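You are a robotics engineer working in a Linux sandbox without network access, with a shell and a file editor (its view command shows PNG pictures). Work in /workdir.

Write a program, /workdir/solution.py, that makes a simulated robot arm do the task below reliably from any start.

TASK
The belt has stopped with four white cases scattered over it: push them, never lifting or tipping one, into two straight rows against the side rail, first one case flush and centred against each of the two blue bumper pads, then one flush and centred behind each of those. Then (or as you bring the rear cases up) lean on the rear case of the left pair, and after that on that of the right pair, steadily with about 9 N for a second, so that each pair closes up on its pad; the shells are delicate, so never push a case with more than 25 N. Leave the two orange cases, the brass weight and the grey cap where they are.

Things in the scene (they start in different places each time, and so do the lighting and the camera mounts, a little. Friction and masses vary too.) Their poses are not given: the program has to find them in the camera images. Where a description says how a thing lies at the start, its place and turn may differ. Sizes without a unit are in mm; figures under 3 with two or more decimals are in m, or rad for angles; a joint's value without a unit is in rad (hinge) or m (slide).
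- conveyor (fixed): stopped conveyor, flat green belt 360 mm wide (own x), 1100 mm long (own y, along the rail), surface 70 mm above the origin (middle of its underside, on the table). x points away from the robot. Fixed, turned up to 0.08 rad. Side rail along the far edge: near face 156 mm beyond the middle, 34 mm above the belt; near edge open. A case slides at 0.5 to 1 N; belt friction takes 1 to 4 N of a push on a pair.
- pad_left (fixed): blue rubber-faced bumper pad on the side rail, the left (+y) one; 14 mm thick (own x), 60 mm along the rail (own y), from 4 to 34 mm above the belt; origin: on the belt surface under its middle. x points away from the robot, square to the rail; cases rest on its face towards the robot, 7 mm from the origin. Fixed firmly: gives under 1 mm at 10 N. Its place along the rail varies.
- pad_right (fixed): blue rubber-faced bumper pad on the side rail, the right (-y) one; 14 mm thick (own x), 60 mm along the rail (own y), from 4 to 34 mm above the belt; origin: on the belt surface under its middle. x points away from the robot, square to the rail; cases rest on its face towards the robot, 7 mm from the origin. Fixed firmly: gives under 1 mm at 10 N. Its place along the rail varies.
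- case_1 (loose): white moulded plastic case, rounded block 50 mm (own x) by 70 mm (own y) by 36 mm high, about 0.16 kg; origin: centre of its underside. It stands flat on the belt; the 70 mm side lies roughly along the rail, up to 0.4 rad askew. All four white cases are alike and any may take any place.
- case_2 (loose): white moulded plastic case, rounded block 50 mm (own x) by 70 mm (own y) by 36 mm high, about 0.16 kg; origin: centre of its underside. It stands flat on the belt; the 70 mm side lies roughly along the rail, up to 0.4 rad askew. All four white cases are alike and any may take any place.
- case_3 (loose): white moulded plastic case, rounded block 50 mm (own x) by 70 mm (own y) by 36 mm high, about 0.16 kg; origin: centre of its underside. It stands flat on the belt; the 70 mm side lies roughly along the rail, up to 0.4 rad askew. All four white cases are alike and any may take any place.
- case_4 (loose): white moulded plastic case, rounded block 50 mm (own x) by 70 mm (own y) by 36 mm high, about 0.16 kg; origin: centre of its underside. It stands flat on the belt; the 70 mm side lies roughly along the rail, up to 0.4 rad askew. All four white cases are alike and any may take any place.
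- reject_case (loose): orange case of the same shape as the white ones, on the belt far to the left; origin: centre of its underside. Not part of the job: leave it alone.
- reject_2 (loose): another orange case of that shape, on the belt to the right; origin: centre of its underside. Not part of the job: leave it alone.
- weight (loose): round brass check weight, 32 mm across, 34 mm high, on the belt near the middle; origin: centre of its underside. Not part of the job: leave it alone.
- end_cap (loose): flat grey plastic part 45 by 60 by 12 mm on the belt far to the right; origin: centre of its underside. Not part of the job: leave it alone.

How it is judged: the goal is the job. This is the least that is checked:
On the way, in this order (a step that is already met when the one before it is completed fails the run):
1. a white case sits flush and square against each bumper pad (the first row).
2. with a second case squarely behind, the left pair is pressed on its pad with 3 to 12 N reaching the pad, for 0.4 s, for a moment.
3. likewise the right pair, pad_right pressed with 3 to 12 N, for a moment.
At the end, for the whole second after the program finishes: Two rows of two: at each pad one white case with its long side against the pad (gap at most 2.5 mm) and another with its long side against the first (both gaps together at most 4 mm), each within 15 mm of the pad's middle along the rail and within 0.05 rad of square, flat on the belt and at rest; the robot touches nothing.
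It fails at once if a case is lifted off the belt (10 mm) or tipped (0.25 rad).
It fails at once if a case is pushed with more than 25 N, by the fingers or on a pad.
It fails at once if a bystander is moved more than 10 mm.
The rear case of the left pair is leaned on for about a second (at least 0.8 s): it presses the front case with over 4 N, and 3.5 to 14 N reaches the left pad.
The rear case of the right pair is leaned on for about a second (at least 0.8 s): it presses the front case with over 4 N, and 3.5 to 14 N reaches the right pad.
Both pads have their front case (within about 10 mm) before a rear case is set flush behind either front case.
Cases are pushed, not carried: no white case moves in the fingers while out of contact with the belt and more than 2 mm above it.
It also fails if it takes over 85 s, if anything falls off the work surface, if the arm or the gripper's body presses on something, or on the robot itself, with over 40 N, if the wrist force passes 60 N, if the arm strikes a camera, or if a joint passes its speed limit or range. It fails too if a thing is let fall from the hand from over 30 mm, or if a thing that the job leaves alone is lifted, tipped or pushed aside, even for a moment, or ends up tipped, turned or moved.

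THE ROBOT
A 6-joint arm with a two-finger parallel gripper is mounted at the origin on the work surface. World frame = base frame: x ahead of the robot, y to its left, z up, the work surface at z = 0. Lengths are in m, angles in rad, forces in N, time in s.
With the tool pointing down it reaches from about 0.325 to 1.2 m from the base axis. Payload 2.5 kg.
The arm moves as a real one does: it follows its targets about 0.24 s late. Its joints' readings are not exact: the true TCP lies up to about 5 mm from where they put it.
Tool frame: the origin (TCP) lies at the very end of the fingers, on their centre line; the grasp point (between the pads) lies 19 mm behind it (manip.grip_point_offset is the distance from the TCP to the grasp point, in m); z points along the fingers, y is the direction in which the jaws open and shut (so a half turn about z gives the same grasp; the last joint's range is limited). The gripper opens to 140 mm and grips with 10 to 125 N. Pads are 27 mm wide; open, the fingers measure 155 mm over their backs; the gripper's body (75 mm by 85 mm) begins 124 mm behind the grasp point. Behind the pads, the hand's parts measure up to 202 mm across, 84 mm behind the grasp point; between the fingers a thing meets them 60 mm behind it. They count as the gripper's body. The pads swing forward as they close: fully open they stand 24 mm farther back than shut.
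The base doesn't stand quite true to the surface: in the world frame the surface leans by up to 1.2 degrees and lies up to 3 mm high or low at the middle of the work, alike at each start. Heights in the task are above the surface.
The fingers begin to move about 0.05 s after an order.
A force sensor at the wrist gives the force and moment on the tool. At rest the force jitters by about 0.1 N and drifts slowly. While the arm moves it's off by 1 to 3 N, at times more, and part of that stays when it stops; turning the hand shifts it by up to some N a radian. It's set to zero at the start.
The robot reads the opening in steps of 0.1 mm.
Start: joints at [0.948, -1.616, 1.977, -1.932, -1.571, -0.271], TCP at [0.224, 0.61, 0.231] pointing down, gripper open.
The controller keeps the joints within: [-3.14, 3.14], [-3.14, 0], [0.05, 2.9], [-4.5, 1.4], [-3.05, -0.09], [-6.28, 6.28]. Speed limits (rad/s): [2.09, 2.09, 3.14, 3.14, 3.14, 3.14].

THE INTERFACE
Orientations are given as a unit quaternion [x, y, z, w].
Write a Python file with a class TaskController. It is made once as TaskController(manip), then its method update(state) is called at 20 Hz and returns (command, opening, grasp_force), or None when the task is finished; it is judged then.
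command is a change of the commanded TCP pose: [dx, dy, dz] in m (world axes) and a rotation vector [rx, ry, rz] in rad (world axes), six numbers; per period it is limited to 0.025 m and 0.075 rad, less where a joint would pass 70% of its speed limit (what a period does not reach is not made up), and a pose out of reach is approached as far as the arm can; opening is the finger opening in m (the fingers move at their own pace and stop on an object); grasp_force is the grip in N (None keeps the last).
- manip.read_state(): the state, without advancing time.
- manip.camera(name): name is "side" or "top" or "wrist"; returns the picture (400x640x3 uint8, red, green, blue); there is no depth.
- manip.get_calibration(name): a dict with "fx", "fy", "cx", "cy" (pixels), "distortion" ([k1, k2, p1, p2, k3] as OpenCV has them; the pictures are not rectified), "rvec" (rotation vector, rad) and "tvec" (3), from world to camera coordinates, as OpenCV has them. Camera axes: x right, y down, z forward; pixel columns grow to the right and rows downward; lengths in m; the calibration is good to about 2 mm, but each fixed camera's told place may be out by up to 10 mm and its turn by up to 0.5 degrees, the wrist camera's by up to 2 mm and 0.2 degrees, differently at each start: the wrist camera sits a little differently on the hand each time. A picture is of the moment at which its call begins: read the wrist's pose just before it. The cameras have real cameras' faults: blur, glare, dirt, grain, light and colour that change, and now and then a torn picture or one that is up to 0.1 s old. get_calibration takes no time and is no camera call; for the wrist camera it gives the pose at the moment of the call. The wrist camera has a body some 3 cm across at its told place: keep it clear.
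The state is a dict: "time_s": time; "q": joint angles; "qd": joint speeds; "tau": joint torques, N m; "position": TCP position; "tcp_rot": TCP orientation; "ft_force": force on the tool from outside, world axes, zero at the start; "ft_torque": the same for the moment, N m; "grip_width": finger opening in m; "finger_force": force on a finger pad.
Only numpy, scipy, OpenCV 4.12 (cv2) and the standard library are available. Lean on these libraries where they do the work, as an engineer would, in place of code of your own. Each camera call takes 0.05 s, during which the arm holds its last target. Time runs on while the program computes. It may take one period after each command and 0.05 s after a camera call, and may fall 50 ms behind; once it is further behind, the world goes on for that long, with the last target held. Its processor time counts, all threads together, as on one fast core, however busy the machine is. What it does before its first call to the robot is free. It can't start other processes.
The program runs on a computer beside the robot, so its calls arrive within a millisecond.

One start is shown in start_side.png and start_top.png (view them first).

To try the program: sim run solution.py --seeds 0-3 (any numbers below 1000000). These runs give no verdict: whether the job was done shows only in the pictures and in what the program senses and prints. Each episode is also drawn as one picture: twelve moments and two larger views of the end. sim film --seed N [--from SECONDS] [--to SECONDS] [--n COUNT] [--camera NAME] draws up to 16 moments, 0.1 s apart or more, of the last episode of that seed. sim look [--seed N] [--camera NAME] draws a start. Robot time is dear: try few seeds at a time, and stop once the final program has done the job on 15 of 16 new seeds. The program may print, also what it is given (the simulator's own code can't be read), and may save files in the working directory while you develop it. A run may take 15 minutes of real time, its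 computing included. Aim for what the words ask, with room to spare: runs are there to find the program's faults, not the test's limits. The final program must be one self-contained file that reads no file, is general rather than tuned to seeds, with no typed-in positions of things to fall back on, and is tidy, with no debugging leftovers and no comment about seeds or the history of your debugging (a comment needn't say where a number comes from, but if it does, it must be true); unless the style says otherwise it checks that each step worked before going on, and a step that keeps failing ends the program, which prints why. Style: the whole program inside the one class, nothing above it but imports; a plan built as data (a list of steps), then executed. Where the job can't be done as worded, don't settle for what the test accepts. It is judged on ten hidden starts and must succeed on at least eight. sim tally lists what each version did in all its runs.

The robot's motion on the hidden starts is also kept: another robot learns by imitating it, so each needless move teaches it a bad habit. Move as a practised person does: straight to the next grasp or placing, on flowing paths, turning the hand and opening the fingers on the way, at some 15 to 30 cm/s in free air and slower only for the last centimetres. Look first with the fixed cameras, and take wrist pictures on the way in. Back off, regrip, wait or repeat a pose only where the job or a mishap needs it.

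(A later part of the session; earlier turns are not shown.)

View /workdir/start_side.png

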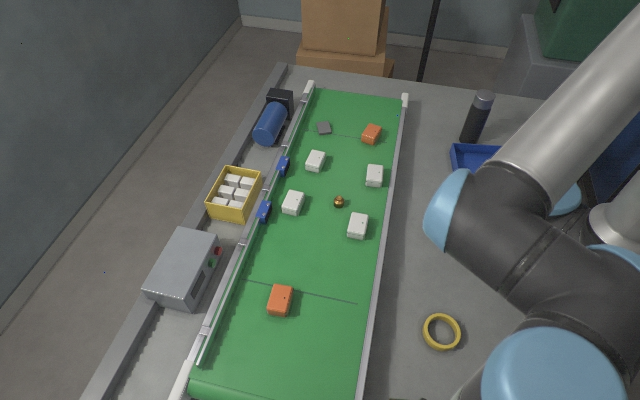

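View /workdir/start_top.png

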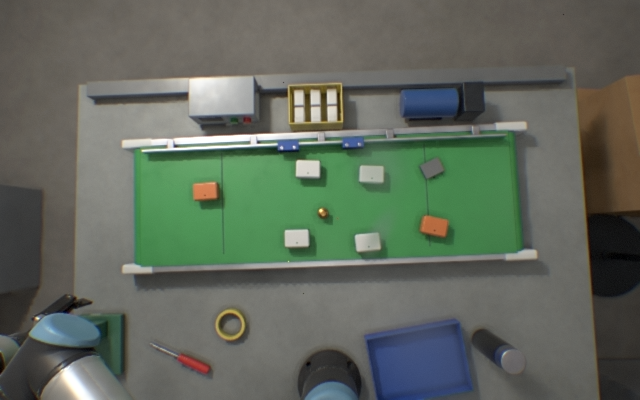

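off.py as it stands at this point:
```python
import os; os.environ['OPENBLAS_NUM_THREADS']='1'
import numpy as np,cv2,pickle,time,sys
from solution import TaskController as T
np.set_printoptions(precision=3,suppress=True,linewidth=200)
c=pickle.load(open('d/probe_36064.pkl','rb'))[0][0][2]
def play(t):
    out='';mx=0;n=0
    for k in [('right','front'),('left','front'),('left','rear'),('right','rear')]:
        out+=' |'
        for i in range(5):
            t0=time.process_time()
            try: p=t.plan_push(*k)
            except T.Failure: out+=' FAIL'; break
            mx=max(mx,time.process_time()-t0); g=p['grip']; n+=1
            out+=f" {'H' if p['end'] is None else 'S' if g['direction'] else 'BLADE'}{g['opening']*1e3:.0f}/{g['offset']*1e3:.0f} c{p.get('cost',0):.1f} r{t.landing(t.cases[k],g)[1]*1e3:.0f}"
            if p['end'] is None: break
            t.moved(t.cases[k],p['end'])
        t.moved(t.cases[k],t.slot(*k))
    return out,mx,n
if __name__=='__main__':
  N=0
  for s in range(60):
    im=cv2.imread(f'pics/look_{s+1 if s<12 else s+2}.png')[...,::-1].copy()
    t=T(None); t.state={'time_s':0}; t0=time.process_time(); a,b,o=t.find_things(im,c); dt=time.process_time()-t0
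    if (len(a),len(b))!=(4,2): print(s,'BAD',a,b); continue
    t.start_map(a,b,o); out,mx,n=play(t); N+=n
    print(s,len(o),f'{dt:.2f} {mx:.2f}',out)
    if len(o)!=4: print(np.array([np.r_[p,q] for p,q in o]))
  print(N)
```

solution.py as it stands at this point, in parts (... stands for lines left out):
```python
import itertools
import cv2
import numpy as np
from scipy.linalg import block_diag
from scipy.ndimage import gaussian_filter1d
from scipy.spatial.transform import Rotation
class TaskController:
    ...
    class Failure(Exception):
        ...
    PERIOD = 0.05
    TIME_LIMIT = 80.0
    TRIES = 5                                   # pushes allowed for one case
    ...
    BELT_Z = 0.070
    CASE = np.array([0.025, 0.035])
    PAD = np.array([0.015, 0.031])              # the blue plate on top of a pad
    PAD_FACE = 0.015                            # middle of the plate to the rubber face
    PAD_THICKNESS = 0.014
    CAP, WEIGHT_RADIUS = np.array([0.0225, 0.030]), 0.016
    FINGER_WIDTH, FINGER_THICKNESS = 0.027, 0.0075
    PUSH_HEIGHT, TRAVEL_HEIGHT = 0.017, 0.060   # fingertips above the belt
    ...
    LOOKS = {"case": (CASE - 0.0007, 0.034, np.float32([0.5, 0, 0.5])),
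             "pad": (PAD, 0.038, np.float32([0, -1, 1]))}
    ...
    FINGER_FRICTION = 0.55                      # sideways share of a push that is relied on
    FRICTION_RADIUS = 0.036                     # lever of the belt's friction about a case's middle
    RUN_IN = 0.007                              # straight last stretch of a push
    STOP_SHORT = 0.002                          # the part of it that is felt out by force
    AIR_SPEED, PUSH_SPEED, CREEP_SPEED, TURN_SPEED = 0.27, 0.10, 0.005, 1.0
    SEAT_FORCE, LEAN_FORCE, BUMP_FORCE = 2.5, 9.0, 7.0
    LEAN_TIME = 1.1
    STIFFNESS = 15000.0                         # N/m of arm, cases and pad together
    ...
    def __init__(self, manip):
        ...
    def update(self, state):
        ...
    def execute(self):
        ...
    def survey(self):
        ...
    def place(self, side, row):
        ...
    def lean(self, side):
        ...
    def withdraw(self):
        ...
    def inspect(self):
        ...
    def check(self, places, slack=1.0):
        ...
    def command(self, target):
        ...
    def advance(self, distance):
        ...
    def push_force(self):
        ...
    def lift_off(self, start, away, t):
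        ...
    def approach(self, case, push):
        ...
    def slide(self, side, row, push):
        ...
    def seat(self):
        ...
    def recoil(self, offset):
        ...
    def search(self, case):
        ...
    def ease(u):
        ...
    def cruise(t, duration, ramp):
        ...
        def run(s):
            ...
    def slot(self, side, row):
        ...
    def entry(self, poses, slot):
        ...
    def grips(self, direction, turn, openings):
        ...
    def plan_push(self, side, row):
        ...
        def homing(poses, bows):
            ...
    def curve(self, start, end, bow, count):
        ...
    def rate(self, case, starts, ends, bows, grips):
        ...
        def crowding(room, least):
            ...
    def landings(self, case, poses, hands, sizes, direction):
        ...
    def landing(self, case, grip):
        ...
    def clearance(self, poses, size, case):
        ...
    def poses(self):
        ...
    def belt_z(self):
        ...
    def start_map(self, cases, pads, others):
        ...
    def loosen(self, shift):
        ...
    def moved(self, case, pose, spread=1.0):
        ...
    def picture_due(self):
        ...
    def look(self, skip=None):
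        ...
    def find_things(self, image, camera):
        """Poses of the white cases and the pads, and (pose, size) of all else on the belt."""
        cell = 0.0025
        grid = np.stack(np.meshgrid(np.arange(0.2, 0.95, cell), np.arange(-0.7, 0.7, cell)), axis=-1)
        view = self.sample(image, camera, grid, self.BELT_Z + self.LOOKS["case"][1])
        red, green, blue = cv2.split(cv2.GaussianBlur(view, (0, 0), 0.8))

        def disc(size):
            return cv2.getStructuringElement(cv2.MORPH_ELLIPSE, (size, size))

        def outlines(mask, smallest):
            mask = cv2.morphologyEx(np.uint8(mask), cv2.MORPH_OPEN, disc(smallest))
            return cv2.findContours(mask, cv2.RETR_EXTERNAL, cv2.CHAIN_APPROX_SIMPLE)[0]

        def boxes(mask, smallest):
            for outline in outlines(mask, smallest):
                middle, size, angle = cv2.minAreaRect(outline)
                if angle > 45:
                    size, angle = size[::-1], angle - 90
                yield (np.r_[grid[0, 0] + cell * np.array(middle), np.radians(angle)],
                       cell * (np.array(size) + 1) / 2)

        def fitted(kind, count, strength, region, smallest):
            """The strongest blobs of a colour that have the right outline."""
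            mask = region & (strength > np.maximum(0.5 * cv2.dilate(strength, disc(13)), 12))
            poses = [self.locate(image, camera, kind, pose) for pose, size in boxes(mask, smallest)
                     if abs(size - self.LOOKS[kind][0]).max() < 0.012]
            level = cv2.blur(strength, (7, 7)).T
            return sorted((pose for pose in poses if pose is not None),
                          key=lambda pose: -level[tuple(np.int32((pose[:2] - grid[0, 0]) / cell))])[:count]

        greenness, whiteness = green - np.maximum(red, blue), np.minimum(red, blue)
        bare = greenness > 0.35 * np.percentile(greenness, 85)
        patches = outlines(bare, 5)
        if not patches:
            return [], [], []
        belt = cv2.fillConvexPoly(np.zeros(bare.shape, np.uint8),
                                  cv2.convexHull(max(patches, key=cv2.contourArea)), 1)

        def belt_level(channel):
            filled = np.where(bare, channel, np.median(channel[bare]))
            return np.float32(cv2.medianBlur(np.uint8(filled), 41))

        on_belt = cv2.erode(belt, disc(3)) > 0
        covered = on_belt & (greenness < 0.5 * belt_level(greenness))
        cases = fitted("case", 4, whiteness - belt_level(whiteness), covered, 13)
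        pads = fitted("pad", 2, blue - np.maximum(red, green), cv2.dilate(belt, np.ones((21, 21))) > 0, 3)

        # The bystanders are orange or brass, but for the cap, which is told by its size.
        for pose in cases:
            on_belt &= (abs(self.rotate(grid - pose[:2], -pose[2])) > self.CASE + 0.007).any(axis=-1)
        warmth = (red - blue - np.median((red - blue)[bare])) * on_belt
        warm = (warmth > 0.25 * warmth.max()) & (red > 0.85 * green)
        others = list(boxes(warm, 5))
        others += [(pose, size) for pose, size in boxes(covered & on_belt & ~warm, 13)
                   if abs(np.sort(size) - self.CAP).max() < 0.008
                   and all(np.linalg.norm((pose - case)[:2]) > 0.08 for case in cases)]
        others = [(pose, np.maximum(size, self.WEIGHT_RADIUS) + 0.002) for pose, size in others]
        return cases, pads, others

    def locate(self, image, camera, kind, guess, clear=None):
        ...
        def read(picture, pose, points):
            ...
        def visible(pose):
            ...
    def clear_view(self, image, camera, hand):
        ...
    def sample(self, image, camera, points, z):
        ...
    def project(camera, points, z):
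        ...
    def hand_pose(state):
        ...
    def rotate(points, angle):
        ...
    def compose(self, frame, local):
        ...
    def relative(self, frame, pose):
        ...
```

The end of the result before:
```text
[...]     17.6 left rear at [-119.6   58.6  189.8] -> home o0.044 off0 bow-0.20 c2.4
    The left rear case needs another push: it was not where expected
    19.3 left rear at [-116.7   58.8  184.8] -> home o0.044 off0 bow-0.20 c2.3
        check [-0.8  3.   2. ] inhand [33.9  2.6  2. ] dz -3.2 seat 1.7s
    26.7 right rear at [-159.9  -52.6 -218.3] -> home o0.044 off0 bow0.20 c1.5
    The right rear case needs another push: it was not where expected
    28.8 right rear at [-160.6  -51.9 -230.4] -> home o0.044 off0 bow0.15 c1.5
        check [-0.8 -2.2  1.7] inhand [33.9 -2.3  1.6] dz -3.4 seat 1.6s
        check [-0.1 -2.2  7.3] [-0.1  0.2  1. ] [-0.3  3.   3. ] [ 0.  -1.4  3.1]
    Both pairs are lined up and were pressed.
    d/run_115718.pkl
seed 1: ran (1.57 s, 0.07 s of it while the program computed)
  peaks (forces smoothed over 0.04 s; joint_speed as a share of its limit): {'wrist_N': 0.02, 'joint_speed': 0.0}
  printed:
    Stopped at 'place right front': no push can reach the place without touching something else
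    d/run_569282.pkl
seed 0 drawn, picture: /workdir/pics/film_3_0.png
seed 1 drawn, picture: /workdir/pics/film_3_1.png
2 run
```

```bash
cd /workdir; python3 - <<'E'
s=open('solution.py').read()
s=s.replace("+ 0.002) for pose, size in others]","+ 0.002) for pose, size in others\n                  if all(self.relative(pad, pose)[0] < -0.025 for pad in pads)]")
open('solution.py','w').write(s)
E
python3 off.py | cut -c1-150 | grep -v '^[0-9]* 4 '
cat > show.py <<'E'
import sys,pickle,numpy as np,cv2
from solution import TaskController as T
P,rows,_=pickle.load(open(sys.argv[1],'rb')); t=T(None); out=[]
for p in P:
    if p['n']!='wrist' or 'fits' not in p or not float(sys.argv[2])<=p['st']['time_s']<=float(sys.argv[3]): continue
    im=p['im'][...,::-1].copy(); t.state=p['st']
    m=t.clear_view(im,p['c'],t.hand_pose(p['st'])); cv2.drawContours(im,cv2.findContours(1-m,0,1)[0],-1,(255,255,0))
    for k,g,r in p['fits']:
        sz,h,_=T.LOOKS[k]
        for q,col in((g,(255,0,255)),(r,(0,0,255))):
            if q is not None and (q is r or r is None): cv2.polylines(im,[np.int32(16*t.project(p['c'],q[:2]+t.rotate(sz*[[1,1],[1,-1],[-1,-1],[-1,1]],q[2]),.07+h))],True,col,1,16,4)
    cv2.putText(im,f"{p['st']['time_s']:.2f} {p['phase']} {p['seen']}",(5,390),0,.7,(0,255,255),2); out.append(im)
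out=out[::int(sys.argv[4]) if len(sys.argv)>4 else 1][:12]; out+=[out[0]*0]*(-len(out)%3)
cv2.imwrite('m.png',np.vstack([np.hstack(out[i:i+3]) for i in range(0,len(out),3)]))
E
cat > tr.py <<'E'
import sys,pickle,numpy as np
np.set_printoptions(precision=2,suppress=True,linewidth=200)
P,rows,_=pickle.load(open(sys.argv[1],'rb'))
for t,ph,c,a,f,pf in rows[::int(sys.argv[4]) if len(sys.argv)>4 else 1]:
    if float(sys.argv[2])<=t<=float(sys.argv[3]): print(f'{t:.2f}',ph,c*1e3,a*1e3,f,f'{pf:.1f}')
E
python3 show.py d/run_115718.pkl 16 30; python3 tr.py d/run_115718.pkl 30 38.5 | awk 'NR%3==0 || (NR>75&&NR<125)'
```

View /workdir/m.png

```text
24 5 0.16 0.03  | S2/0 c3.8 r8 H44/0 c0.7 r8 | H44/0 c0.9 r8 | H44/0 c1.1 r8 | H44/0 c2.0 r8
[[ 0.621  0.528  0.     0.018  0.018]
 [ 0.627  0.409  0.349  0.033  0.043]
 [ 0.481 -0.031  0.     0.018  0.018]
 [ 0.409 -0.279 -0.405  0.031  0.044]
 [ 0.512 -0.382 -0.588  0.027  0.036]]
283
30.19 approach [ 386.47 -134.62 -302.44   99.49] [ 386.64 -134.63 -303.16  120.65] [ 5.35 -7.48  0.55] 0.0
30.34 approach [ 386.47 -134.63 -302.35   86.43] [ 386.7  -134.77 -302.81  111.13] [ 5.71 -7.33  0.05] 0.0
30.49 slide [ 386.77 -134.72 -302.34   83.55] [ 386.6  -134.74 -302.53   97.95] [ 5.57 -6.92 -0.05] 0.5
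30.64 slide [ 390.8  -135.98 -302.34   83.55] [ 386.53 -134.58 -302.39   88.54] [ 5.06 -7.36 -0.48] 0.9
30.79 slide [ 400.82 -137.88 -267.74   83.55] [ 388.01 -135.06 -302.37   84.99] [ 4.97 -6.89  0.31] 1.1
30.94 slide [ 414.56 -138.74 -204.29   83.55] [ 393.53 -136.47 -291.91   83.99] [ 4.65 -7.82  0.76] 1.2
31.09 slide [ 428.87 -138.41 -148.52   83.55] [ 403.57 -137.88 -251.37   83.78] [ 4.84 -7.31  0.37] 1.1
31.24 slide [ 443.33 -136.97 -102.16   83.55] [ 416.4  -138.52 -198.05   83.77] [ 5.36 -6.2   0.02] 0.7
31.39 slide [ 457.83 -134.51  -65.87   83.55] [ 430.32 -138.1  -146.38   83.76] [ 4.59 -6.46  0.52] 1.4
31.54 slide [ 472.31 -131.2   -39.83   83.55] [ 444.66 -136.6  -102.05   83.75] [ 5.24 -6.18  1.07] 0.7
31.69 slide [ 486.71 -127.21  -23.96   83.55] [ 459.12 -134.12  -67.09   83.74] [ 4.67 -5.32  0.2 ] 1.2
31.89 slide [ 500.97 -122.58  -18.44   83.61] [ 478.24 -129.6   -36.06   83.73] [ 5.48 -5.45  0.23] 0.4
32.04 slide [ 515.13 -117.63  -23.1    83.61] [ 490.03 -126.15  -24.88   83.68] [ 5.1  -5.13  0.29] 0.8
32.24 slide [ 529.21 -112.45  -37.36   83.65] [ 506.52 -120.77  -22.13   83.74] [ 5.08 -5.43 -0.07] 0.8
32.39 slide [ 542.63 -107.56  -60.09   83.65] [ 517.92 -116.69  -28.07   83.72] [ 4.98 -5.52  0.57] 1.0
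32.59 slide [ 551.84 -104.93  -76.79   83.65] [ 533.44 -111.04  -46.13   83.74] [ 4.78 -6.38  0.7 ] 1.2
32.74 slide [ 555.17 -105.2   -76.79   83.65] [ 543.42 -107.56  -62.8    83.72] [ 5.53 -5.14  0.72] 0.5
32.89 seat [ 555.57 -105.23  -76.79   83.65] [ 550.63 -105.92  -72.19   83.72] [ 5.43 -6.09  0.45] 0.5
33.04 seat [ 556.32 -105.29  -76.79   83.65] [ 553.91 -105.42  -75.41   83.66] [ 5.19 -5.88  0.36] 0.8
33.19 seat [ 557.07 -105.35  -76.79   83.65] [ 555.36 -105.3   -76.41   83.64] [ 5.52 -5.76  0.77] 0.5
33.34 seat [ 557.81 -105.41  -76.79   83.65] [ 556.3  -105.31  -76.68   83.64] [ 5.33 -5.87  0.69] 0.7
33.49 seat [ 558.56 -105.46  -76.79   83.65] [ 557.1  -105.36  -76.77   83.64] [ 5.12 -5.53  0.62] 0.9
33.64 seat [ 559.31 -105.52  -76.79   83.65] [ 557.86 -105.41  -76.79   83.64] [ 5.28 -5.7   0.4 ] 0.7
33.79 seat [ 560.06 -105.58  -76.79   83.65] [ 558.61 -105.47  -76.8    83.64] [ 5.09 -5.9   0.71] 0.9
33.94 seat [ 560.8  -105.64  -76.79   83.65] [ 559.36 -105.53  -76.8    83.64] [ 4.95 -5.81  0.49] 1.0
33.99 seat [ 561.05 -105.65  -76.79   83.65] [ 559.61 -105.55  -76.8    83.64] [ 5.21 -6.1   0.43] 0.8
34.04 seat [ 561.3  -105.67  -76.79   83.65] [ 559.86 -105.56  -76.8    83.64] [ 5.25 -6.    0.69] 0.7
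34.09 seat [ 561.55 -105.69  -76.79   83.65] [ 560.11 -105.58  -76.8    83.64] [ 5.2  -5.83  0.53] 0.8
34.14 seat [ 561.8  -105.71  -76.79   83.65] [ 560.36 -105.6   -76.8    83.64] [ 5.11 -6.16  0.61] 0.9
34.19 seat [ 562.05 -105.73  -76.79   83.65] [ 560.61 -105.62  -76.8    83.64] [ 5.03 -5.91  0.48] 1.0
34.24 seat [ 562.3  -105.75  -76.79   83.65] [ 560.86 -105.64  -76.8    83.64] [ 5.16 -5.88  0.6 ] 0.8
34.29 seat [ 562.55 -105.77  -76.79   83.65] [ 561.11 -105.66  -76.8    83.64] [ 5.03 -5.86  0.47] 1.0
34.34 seat [ 562.8  -105.79  -76.79   83.65] [ 561.36 -105.68  -76.8    83.64] [ 5.39 -5.74  0.57] 0.6
34.39 seat [ 563.05 -105.81  -76.79   83.65] [ 561.61 -105.7   -76.8    83.64] [ 4.96 -5.97  0.57] 1.0
34.44 seat [ 562.03 -105.73  -76.79   83.65] [ 561.77 -105.7   -76.8    83.61] [ 1.08 -5.54  4.  ] 4.9
34.49 lean [ 562.03 -105.73  -76.79   83.65] [ 561.85 -105.72  -76.81   83.59] [-3.25 -4.42  8.59] 9.3
34.59 lean [ 562.01 -105.73  -76.79   83.65] [ 561.88 -105.72  -76.82   83.58] [-5.37 -4.45 10.03] 11.4
34.64 lean [ 562.01 -105.73  -76.79   83.65] [ 561.85 -105.73  -76.82   83.59] [-3.65 -4.96  8.42] 9.7
34.69 lean [ 562.01 -105.73  -76.79   83.65] [ 561.83 -105.75  -76.84   83.59] [-2.48 -5.26  7.16] 8.5
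34.74 lean [ 562.02 -105.73  -76.79   83.65] [ 561.81 -105.76  -76.86   83.6 ] [-1.42 -5.32  6.43] 7.4
34.79 lean [ 562.03 -105.73  -76.79   83.65] [ 561.79 -105.77  -76.86   83.6 ] [-0.85 -5.53  5.49] 6.9
34.84 lean [ 562.05 -105.73  -76.79   83.65] [ 561.78 -105.76  -76.87   83.6 ] [-0.35 -5.85  4.94] 6.3
34.89 lean [ 562.06 -105.73  -76.79   83.65] [ 561.78 -105.76  -76.86   83.61] [-0.11 -5.82  4.78] 6.1
34.94 lean [ 562.08 -105.73  -76.79   83.65] [ 561.78 -105.76  -76.85   83.61] [ 0.13 -5.98  4.52] 5.8
34.99 lean [ 562.1  -105.73  -76.79   83.65] [ 561.78 -105.76  -76.85   83.6 ] [ 0.2  -5.89  4.62] 5.8
35.04 lean [ 562.11 -105.74  -76.79   83.65] [ 561.78 -105.76  -76.86   83.61] [ 0.01 -5.8   4.91] 6.0
35.09 lean [ 562.13 -105.74  -76.79   83.65] [ 561.78 -105.76  -76.85   83.6 ] [ 0.03 -6.05  4.95] 5.9
35.14 lean [ 562.14 -105.74  -76.79   83.65] [ 561.79 -105.76  -76.84   83.6 ] [-0.28 -5.7   5.05] 6.3
35.19 lean [ 562.16 -105.74  -76.79   83.65] [ 561.79 -105.76  -76.84   83.6 ] [-0.41 -5.85  5.17] 6.4
35.24 lean [ 562.17 -105.74  -76.79   83.65] [ 561.8  -105.75  -76.84   83.6 ] [-0.73 -5.94  5.64] 6.7
35.29 lean [ 562.18 -105.74  -76.79   83.65] [ 561.8  -105.75  -76.84   83.6 ] [-1.06 -5.6   5.73] 7.1
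35.34 lean [ 562.19 -105.74  -76.79   83.65] [ 561.8  -105.75  -76.84   83.6 ] [-1.22 -5.67  6.12] 7.2
35.39 lean [ 562.2  -105.74  -76.79   83.65] [ 561.81 -105.74  -76.83   83.6 ] [-1.46 -5.54  6.05] 7.5
35.44 lean [ 562.2  -105.74  -76.79   83.65] [ 561.81 -105.73  -76.83   83.6 ] [-1.66 -5.57  6.42] 7.7
35.49 lean [ 562.21 -105.74  -76.79   83.65] [ 561.82 -105.73  -76.83   83.6 ] [-1.59 -5.45  6.41] 7.6
35.54 lean [ 562.22 -105.74  -76.79   83.65] [ 561.82 -105.74  -76.83   83.59] [-1.93 -5.38  6.75] 7.9
35.59 lean [ 562.22 -105.74  -76.79   83.65] [ 561.83 -105.73  -76.83   83.6 ] [-2.23 -5.35  6.86] 8.2
35.64 lean [ 562.23 -105.75  -76.79   83.65] [ 561.83 -105.72  -76.83   83.59] [-1.96 -5.3   7.21] 8.0
35.69 lean [ 562.23 -105.75  -76.79   83.65] [ 561.83 -105.73  -76.83   83.59] [-2.28 -5.27  7.23] 8.3
35.74 lean [ 562.23 -105.75  -76.79   83.65] [ 561.83 -105.73  -76.83   83.59] [-2.54 -5.37  6.96] 8.5
35.79 lean [ 562.23 -105.75  -76.79   83.65] [ 561.83 -105.72  -76.83   83.59] [-2.57 -4.82  7.49] 8.6
35.84 lean [ 562.24 -105.75  -76.79   83.65] [ 561.83 -105.72  -76.82   83.59] [-2.59 -5.05  7.52] 8.6
35.89 lean [ 562.24 -105.75  -76.79   83.65] [ 561.84 -105.72  -76.82   83.59] [-2.63 -4.9   7.53] 8.7
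35.94 lean [ 562.24 -105.75  -76.79   83.65] [ 561.84 -105.72  -76.83   83.59] [-2.91 -5.23  7.54] 8.9
35.99 lean [ 562.24 -105.75  -76.79   83.65] [ 561.84 -105.72  -76.83   83.59] [-2.99 -4.94  7.72] 9.0
36.04 lean [ 562.24 -105.75  -76.79   83.65] [ 561.84 -105.72  -76.82   83.59] [-2.97 -4.94  7.73] 9.0
36.09 lean [ 562.24 -105.75  -76.79   83.65] [ 561.84 -105.72  -76.82   83.59] [-2.92 -4.81  7.63] 9.0
36.14 lean [ 562.24 -105.75  -76.79   83.65] [ 561.84 -105.72  -76.83   83.59] [-2.85 -4.85  7.58] 8.9
36.19 lean [ 562.24 -105.75  -76.79   83.65] [ 561.85 -105.72  -76.82   83.59] [-2.93 -4.73  7.94] 9.0
36.24 lean [ 562.24 -105.75  -76.79   83.65] [ 561.84 -105.72  -76.82   83.59] [-3.02 -5.08  7.93] 9.1
36.29 lean [ 562.24 -105.75  -76.79   83.65] [ 561.84 -105.72  -76.83   83.59] [-2.91 -4.97  7.7 ] 9.0
36.34 lean [ 562.24 -105.75  -76.79   83.65] [ 561.84 -105.72  -76.83   83.59] [-2.85 -4.85  7.75] 8.9
36.39 lean [ 562.24 -105.75  -76.79   83.65] [ 561.85 -105.72  -76.82   83.59] [-2.75 -5.02  7.85] 8.8
36.44 lean [ 562.24 -105.75  -76.79   83.65] [ 561.85 -105.72  -76.83   83.59] [-2.9  -4.84  7.81] 8.9
36.54 withdraw [ 560.17 -105.59  -76.79   83.65] [ 561.84 -105.72  -76.82   83.59] [-3.29 -4.73  7.57] 0.0
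36.69 withdraw [ 556.26 -105.29  -76.79   89.94] [ 561.55 -105.74  -76.86   83.65] [ 6.03 -5.57  0.03] 0.0
36.84 withdraw [ 556.26 -105.29  -76.79  113.37] [ 558.83 -105.42  -76.81   85.25] [ 5.37 -6.22 -0.61] 0.0
36.99 withdraw [ 556.26 -105.29  -76.79  126.64] [ 557.03 -105.3   -76.83   96.91] [ 5.97 -5.93 -0.36] 0.0
37.14 withdraw [ 556.26 -105.29  -76.79  126.64] [ 556.83 -105.46  -76.79  113.92] [ 5.21 -6.09  1.19] 0.0
37.29 withdraw [ 556.26 -105.29  -76.79  126.64] [ 556.61 -105.42  -76.77  122.77] [ 5.5  -6.01  0.45] 0.0
```

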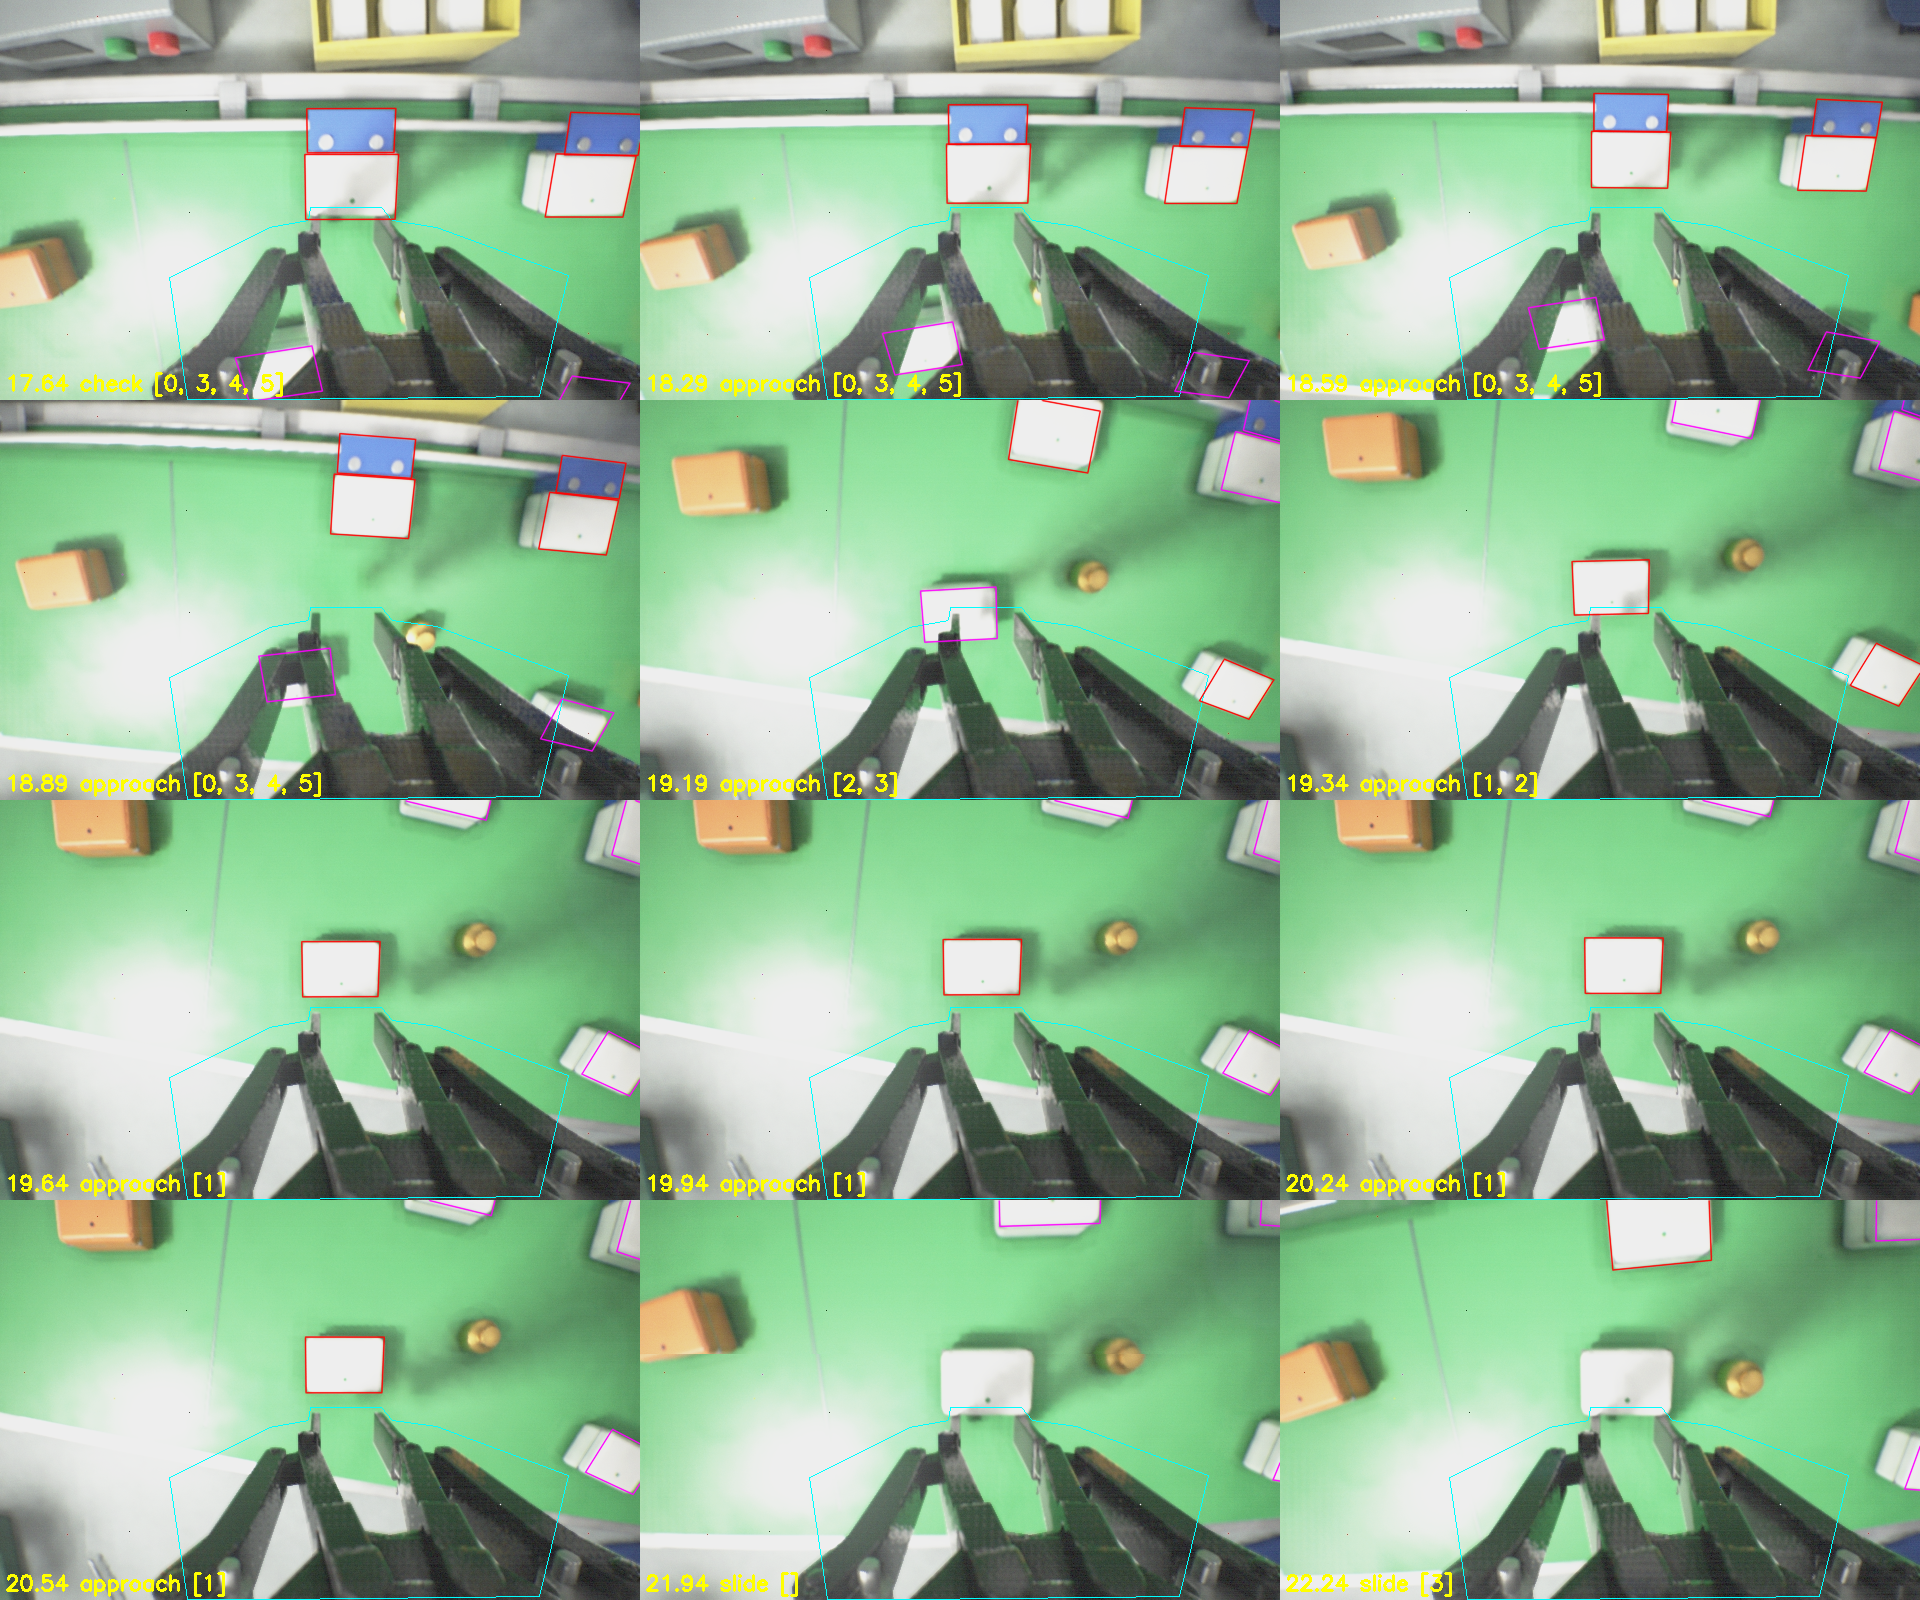

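```bash
cd /workdir; for s in $(seq 0 15); do f=$(sim look --seed $s --camera wrist | cut -d' ' -f2); cp $f d/w$s.png; f=$(sim look --seed $s --camera side | cut -d' ' -f2); cp $f d/s$s.png; done
cat > tip.py <<'E'
import pickle,numpy as np,cv2
from solution import TaskController as T
from scipy.spatial.transform import Rotation as R
t=T(None)
P,rows,_=pickle.load(open('d/run_115718.pkl','rb'))
L,S=pickle.load(open('d/probe_36064.pkl','rb'))
W=[dict(st=st,c=c,im=im) for n,st,c,im in L if n=='wrist']; Q=[p for p in P if p['n']=='wrist']
out=[]
for p in [W[2],W[5],Q[1],Q[-1]]:
    st=p['st'];c=p['c'];h=t.hand_pose(st); r=R.from_quat(st['tcp_rot']);Rc=R.from_rotvec(c['rvec']); C=-Rc.inv().apply(c['tvec']);print(r.inv().apply(C-st['position']),(r.inv()*Rc.inv()).as_rotvec(),st['grip_width'])
    g=np.stack(np.meshgrid(np.arange(.03,-.03,-.0002),np.arange(.048,-.048,-.0002),indexing='ij'),-1)
    o=np.uint8(t.sample(p['im'],c,h[:2]+t.rotate(g,h[2]),h[3]))[:300,:480,::-1].copy()
    w=st['grip_width']/2
    for s in(1,-1): cv2.rectangle(o,(int(240+s*w/.0002),int(150-67.5)),(int(240+s*(w+.0075)/.0002),int(150+67.5)),(0,0,255))
    out.append(o)
ims=[cv2.resize(cv2.imread(f'd/w{s}.png')[200:260,230:470],None,fx=2,fy=2,interpolation=cv2.INTER_CUBIC) for s in range(16)]
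for i in ims: cv2.line(i,(0,42),(480,42),(0,0,255)); cv2.line(i,(52,0),(52,120),(0,0,255))
cv2.imwrite('m.png',np.vstack([np.hstack(out)]+[np.hstack(ims[i:i+4]) for i in range(0,16,4)]+[np.hstack([q['im'][...,::-1] for q in Q[4:7]])]))
E
python3 tip.py;  python3 tr.py d/run_115718.pkl 3 8 3;  python3 tr.py d/run_115718.pkl 9.7 10.5
```

View /workdir/m.png

```text
[ 0.06886819 -0.02192404 -0.22487899] [-0.16597108 -0.16733407  1.56399166] 0.034944
[ 0.06886593 -0.02192444 -0.22487971] [-0.16598223 -0.16733241  1.56398882] 0.0
[ 0.06886663 -0.0219322  -0.22487668] [-0.1659725  -0.16734175  1.56399102] 0.002016
[ 0.06886666 -0.02193163 -0.22487931] [-0.16597869 -0.16733092  1.56399136] 0.044016
3.19 approach [566.75  38.11 325.03 137.19] [535.52  92.44 407.8  146.44] [ 4.99 -4.49  0.04] 0.0
3.34 approach [585.9    6.18 275.33 131.97] [551.68  64.92 365.42 141.81] [ 4.34 -3.44 -0.41] 0.0
3.54 approach [596.84 -12.32 249.66 127.62] [574.81  26.23 305.66 135.4 ] [ 5.39 -4.15 -1.11] 0.0
3.69 approach [598.75 -15.63 245.18 124.16] [587.34   4.62 273.8  131.06] [ 5.09 -4.66 -0.18] 0.0
3.89 approach [598.76 -15.71 245.34 111.2 ] [596.17 -10.84 251.74 127.16] [ 5.27 -4.13 -0.13] 0.0
4.04 approach [598.76 -15.72 245.36  94.87] [598.2  -14.34 247.16 120.53] [ 5.03 -3.77  0.75] 0.0
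4.19 approach [598.76 -15.72 245.36  84.73] [598.76 -15.38 245.84 107.98] [ 5.09 -4.36  0.07] 0.0
4.34 slide [598.84 -16.04 245.36  83.94] [598.75 -15.63 245.47  94.78] [ 4.56 -4.05 -0.94] -0.3
4.49 slide [599.86 -20.13 245.36  83.94] [598.67 -15.76 245.38  87.35] [ 4.88 -3.49 -0.57] 0.2
4.64 slide [604.86 -28.49 203.39  83.94] [599.1  -17.31 245.42  84.9 ] [ 5.05 -3.62 -0.06] 0.0
4.79 slide [612.54 -39.03 119.25  83.94] [601.25 -22.34 232.73  84.2 ] [ 4.41 -3.83 -0.32] -0.1
4.94 slide [619.34 -50.26  34.54  83.94] [606.63 -30.39 181.06  84.05] [ 5.19 -3.3   0.85] 0.4
5.09 slide [623.87 -59.17 -29.94  83.94] [613.33 -40.46 106.85  84.01] [ 4.78 -3.96 -0.23] -0.2
5.24 slide [625.6  -62.98 -56.92  83.94] [619.31 -50.61  32.16  83.99] [ 5.58 -5.36  0.52] -1.6
5.39 slide [625.76 -63.34 -59.49  83.94] [623.23 -58.07 -21.57  83.97] [ 5.23 -4.92  0.17] -1.2
5.54 approach [625.99 -59.42 -59.49  83.94] [624.98 -61.63 -47.21  83.95] [ 5.49 -5.55  0.36] -1.8
5.69 approach [626.11 -57.35 -59.49  97.21] [625.61 -61.52 -55.9   83.98] [ 5.43 -6.14 -0.11] -2.4
5.84 approach [626.05 -57.4  -59.49 120.65] [625.7  -59.07 -58.51  88.02] [ 5.9  -5.99 -1.29] -2.2
5.99 approach [622.36 -60.38 -59.49 126.94] [626.04 -57.93 -59.19 103.1 ] [ 6.1  -5.01 -0.06] -1.2
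6.19 approach [609.69 -70.57 -59.49 127.4 ] [624.52 -59.15 -59.39 121.15] [ 5.69 -5.9   0.35] -2.1
6.34 approach [591.16 -85.49 -59.49 127.36] [618.51 -63.76 -59.34 125.59] [ 5.91 -5.4   0.29] -1.6
6.54 approach [575.74 -97.9  -59.49 127.36] [602.69 -76.47 -59.45 127.14] [ 5.26 -5.97  0.04] -2.2
6.74 approach [ 569.85 -100.81  -62.23  127.01] [584.47 -91.27 -59.49 127.48] [ 4.81 -6.32  0.24] -2.6
6.89 approach [ 569.51 -100.52  -63.06  120.71] [575.5  -97.67 -60.55 127.25] [ 5.24 -6.26  0.8 ] -2.5
7.09 approach [ 568.34 -101.    -56.97  105.55] [ 570.8  -100.1   -62.27  123.92] [ 5.01 -5.53  0.38] -1.8
7.24 approach [ 568.2  -101.06  -56.21   90.35] [ 569.53 -100.72  -59.98  116.14] [ 5.78 -5.5  -0.05] -1.7
7.39 slide [ 568.21 -101.07  -56.13   84.05] [ 568.74 -100.99  -57.67  102.99] [ 5.26 -5.63  0.73] 0.0
7.59 slide [ 570.06 -101.18  -56.12   84.05] [ 568.24 -101.01  -56.48   89.08] [ 5.54 -5.68 -0.6 ] -0.3
7.74 slide [ 576.69 -101.72  -56.56   84.05] [ 568.79 -101.02  -56.23   85.49] [ 5.27 -5.5  -0.12] -0.0
7.94 slide [ 586.99 -104.68  -64.99   84.21] [ 573.33 -101.45  -56.41   84.33] [ 5.22 -5.46  0.13] 0.1
9.74 seat [ 611.97 -109.74  -76.22   84.36] [ 610.52 -109.64  -76.23   84.37] [ 4.34 -6.05  0.62] 0.9
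9.79 seat [ 612.22 -109.76  -76.22   84.36] [ 610.77 -109.65  -76.23   84.37] [ 4.56 -5.92  0.57] 0.7
9.84 seat [ 612.47 -109.78  -76.22   84.36] [ 611.02 -109.67  -76.23   84.36] [ 4.82 -6.27  0.89] 0.4
9.89 seat [ 612.71 -109.8   -76.22   84.36] [ 611.27 -109.69  -76.23   84.36] [ 4.49 -6.29  0.63] 0.7
9.94 seat [ 612.96 -109.82  -76.22   84.36] [ 611.51 -109.71  -76.23   84.36] [ 4.02 -5.83  1.04] 1.2
9.99 seat [ 611.89 -109.74  -76.22   84.36] [ 611.63 -109.71  -76.24   84.33] [-0.71 -5.14  5.51] 6.0
10.04 approach [ 611.32 -109.69  -76.22   84.36] [ 611.7  -109.71  -76.24   84.31] [-5.01 -4.6   9.52] 10.3
10.14 approach [ 609.83 -109.58  -76.22   84.36] [ 611.72 -109.72  -76.26   84.31] [-6.41 -4.32 10.63] 11.7
10.19 approach [ 607.98 -109.44  -76.22   84.36] [ 611.68 -109.73  -76.27   84.32] [-3.75 -4.63  8.58] 9.1
10.24 approach [ 606.48 -109.33  -76.22   86.  ] [ 611.59 -109.77  -76.3    84.34] [ 0.6  -5.67  4.43] 4.6
10.29 approach [ 605.91 -109.28  -76.22   90.66] [ 611.36 -109.73  -76.28   84.38] [ 5.74 -6.46  0.14] -0.5
10.34 approach [ 605.91 -109.28  -76.22   97.64] [ 610.68 -109.67  -76.25   84.44] [ 5.61 -6.25 -0.17] -0.4
10.39 approach [ 605.91 -109.28  -76.22  105.86] [ 609.6  -109.54  -76.24   84.76] [ 5.45 -5.86 -0.95] -0.2
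10.44 approach [ 605.91 -109.28  -76.22  114.09] [ 608.53 -109.43  -76.24   85.96] [ 5.16 -5.4  -0.76] 0.1
10.49 approach [ 605.92 -109.15  -76.28  121.08] [ 607.64 -109.33  -76.25   88.46] [ 5.33 -6.27 -1.14] -0.1
```

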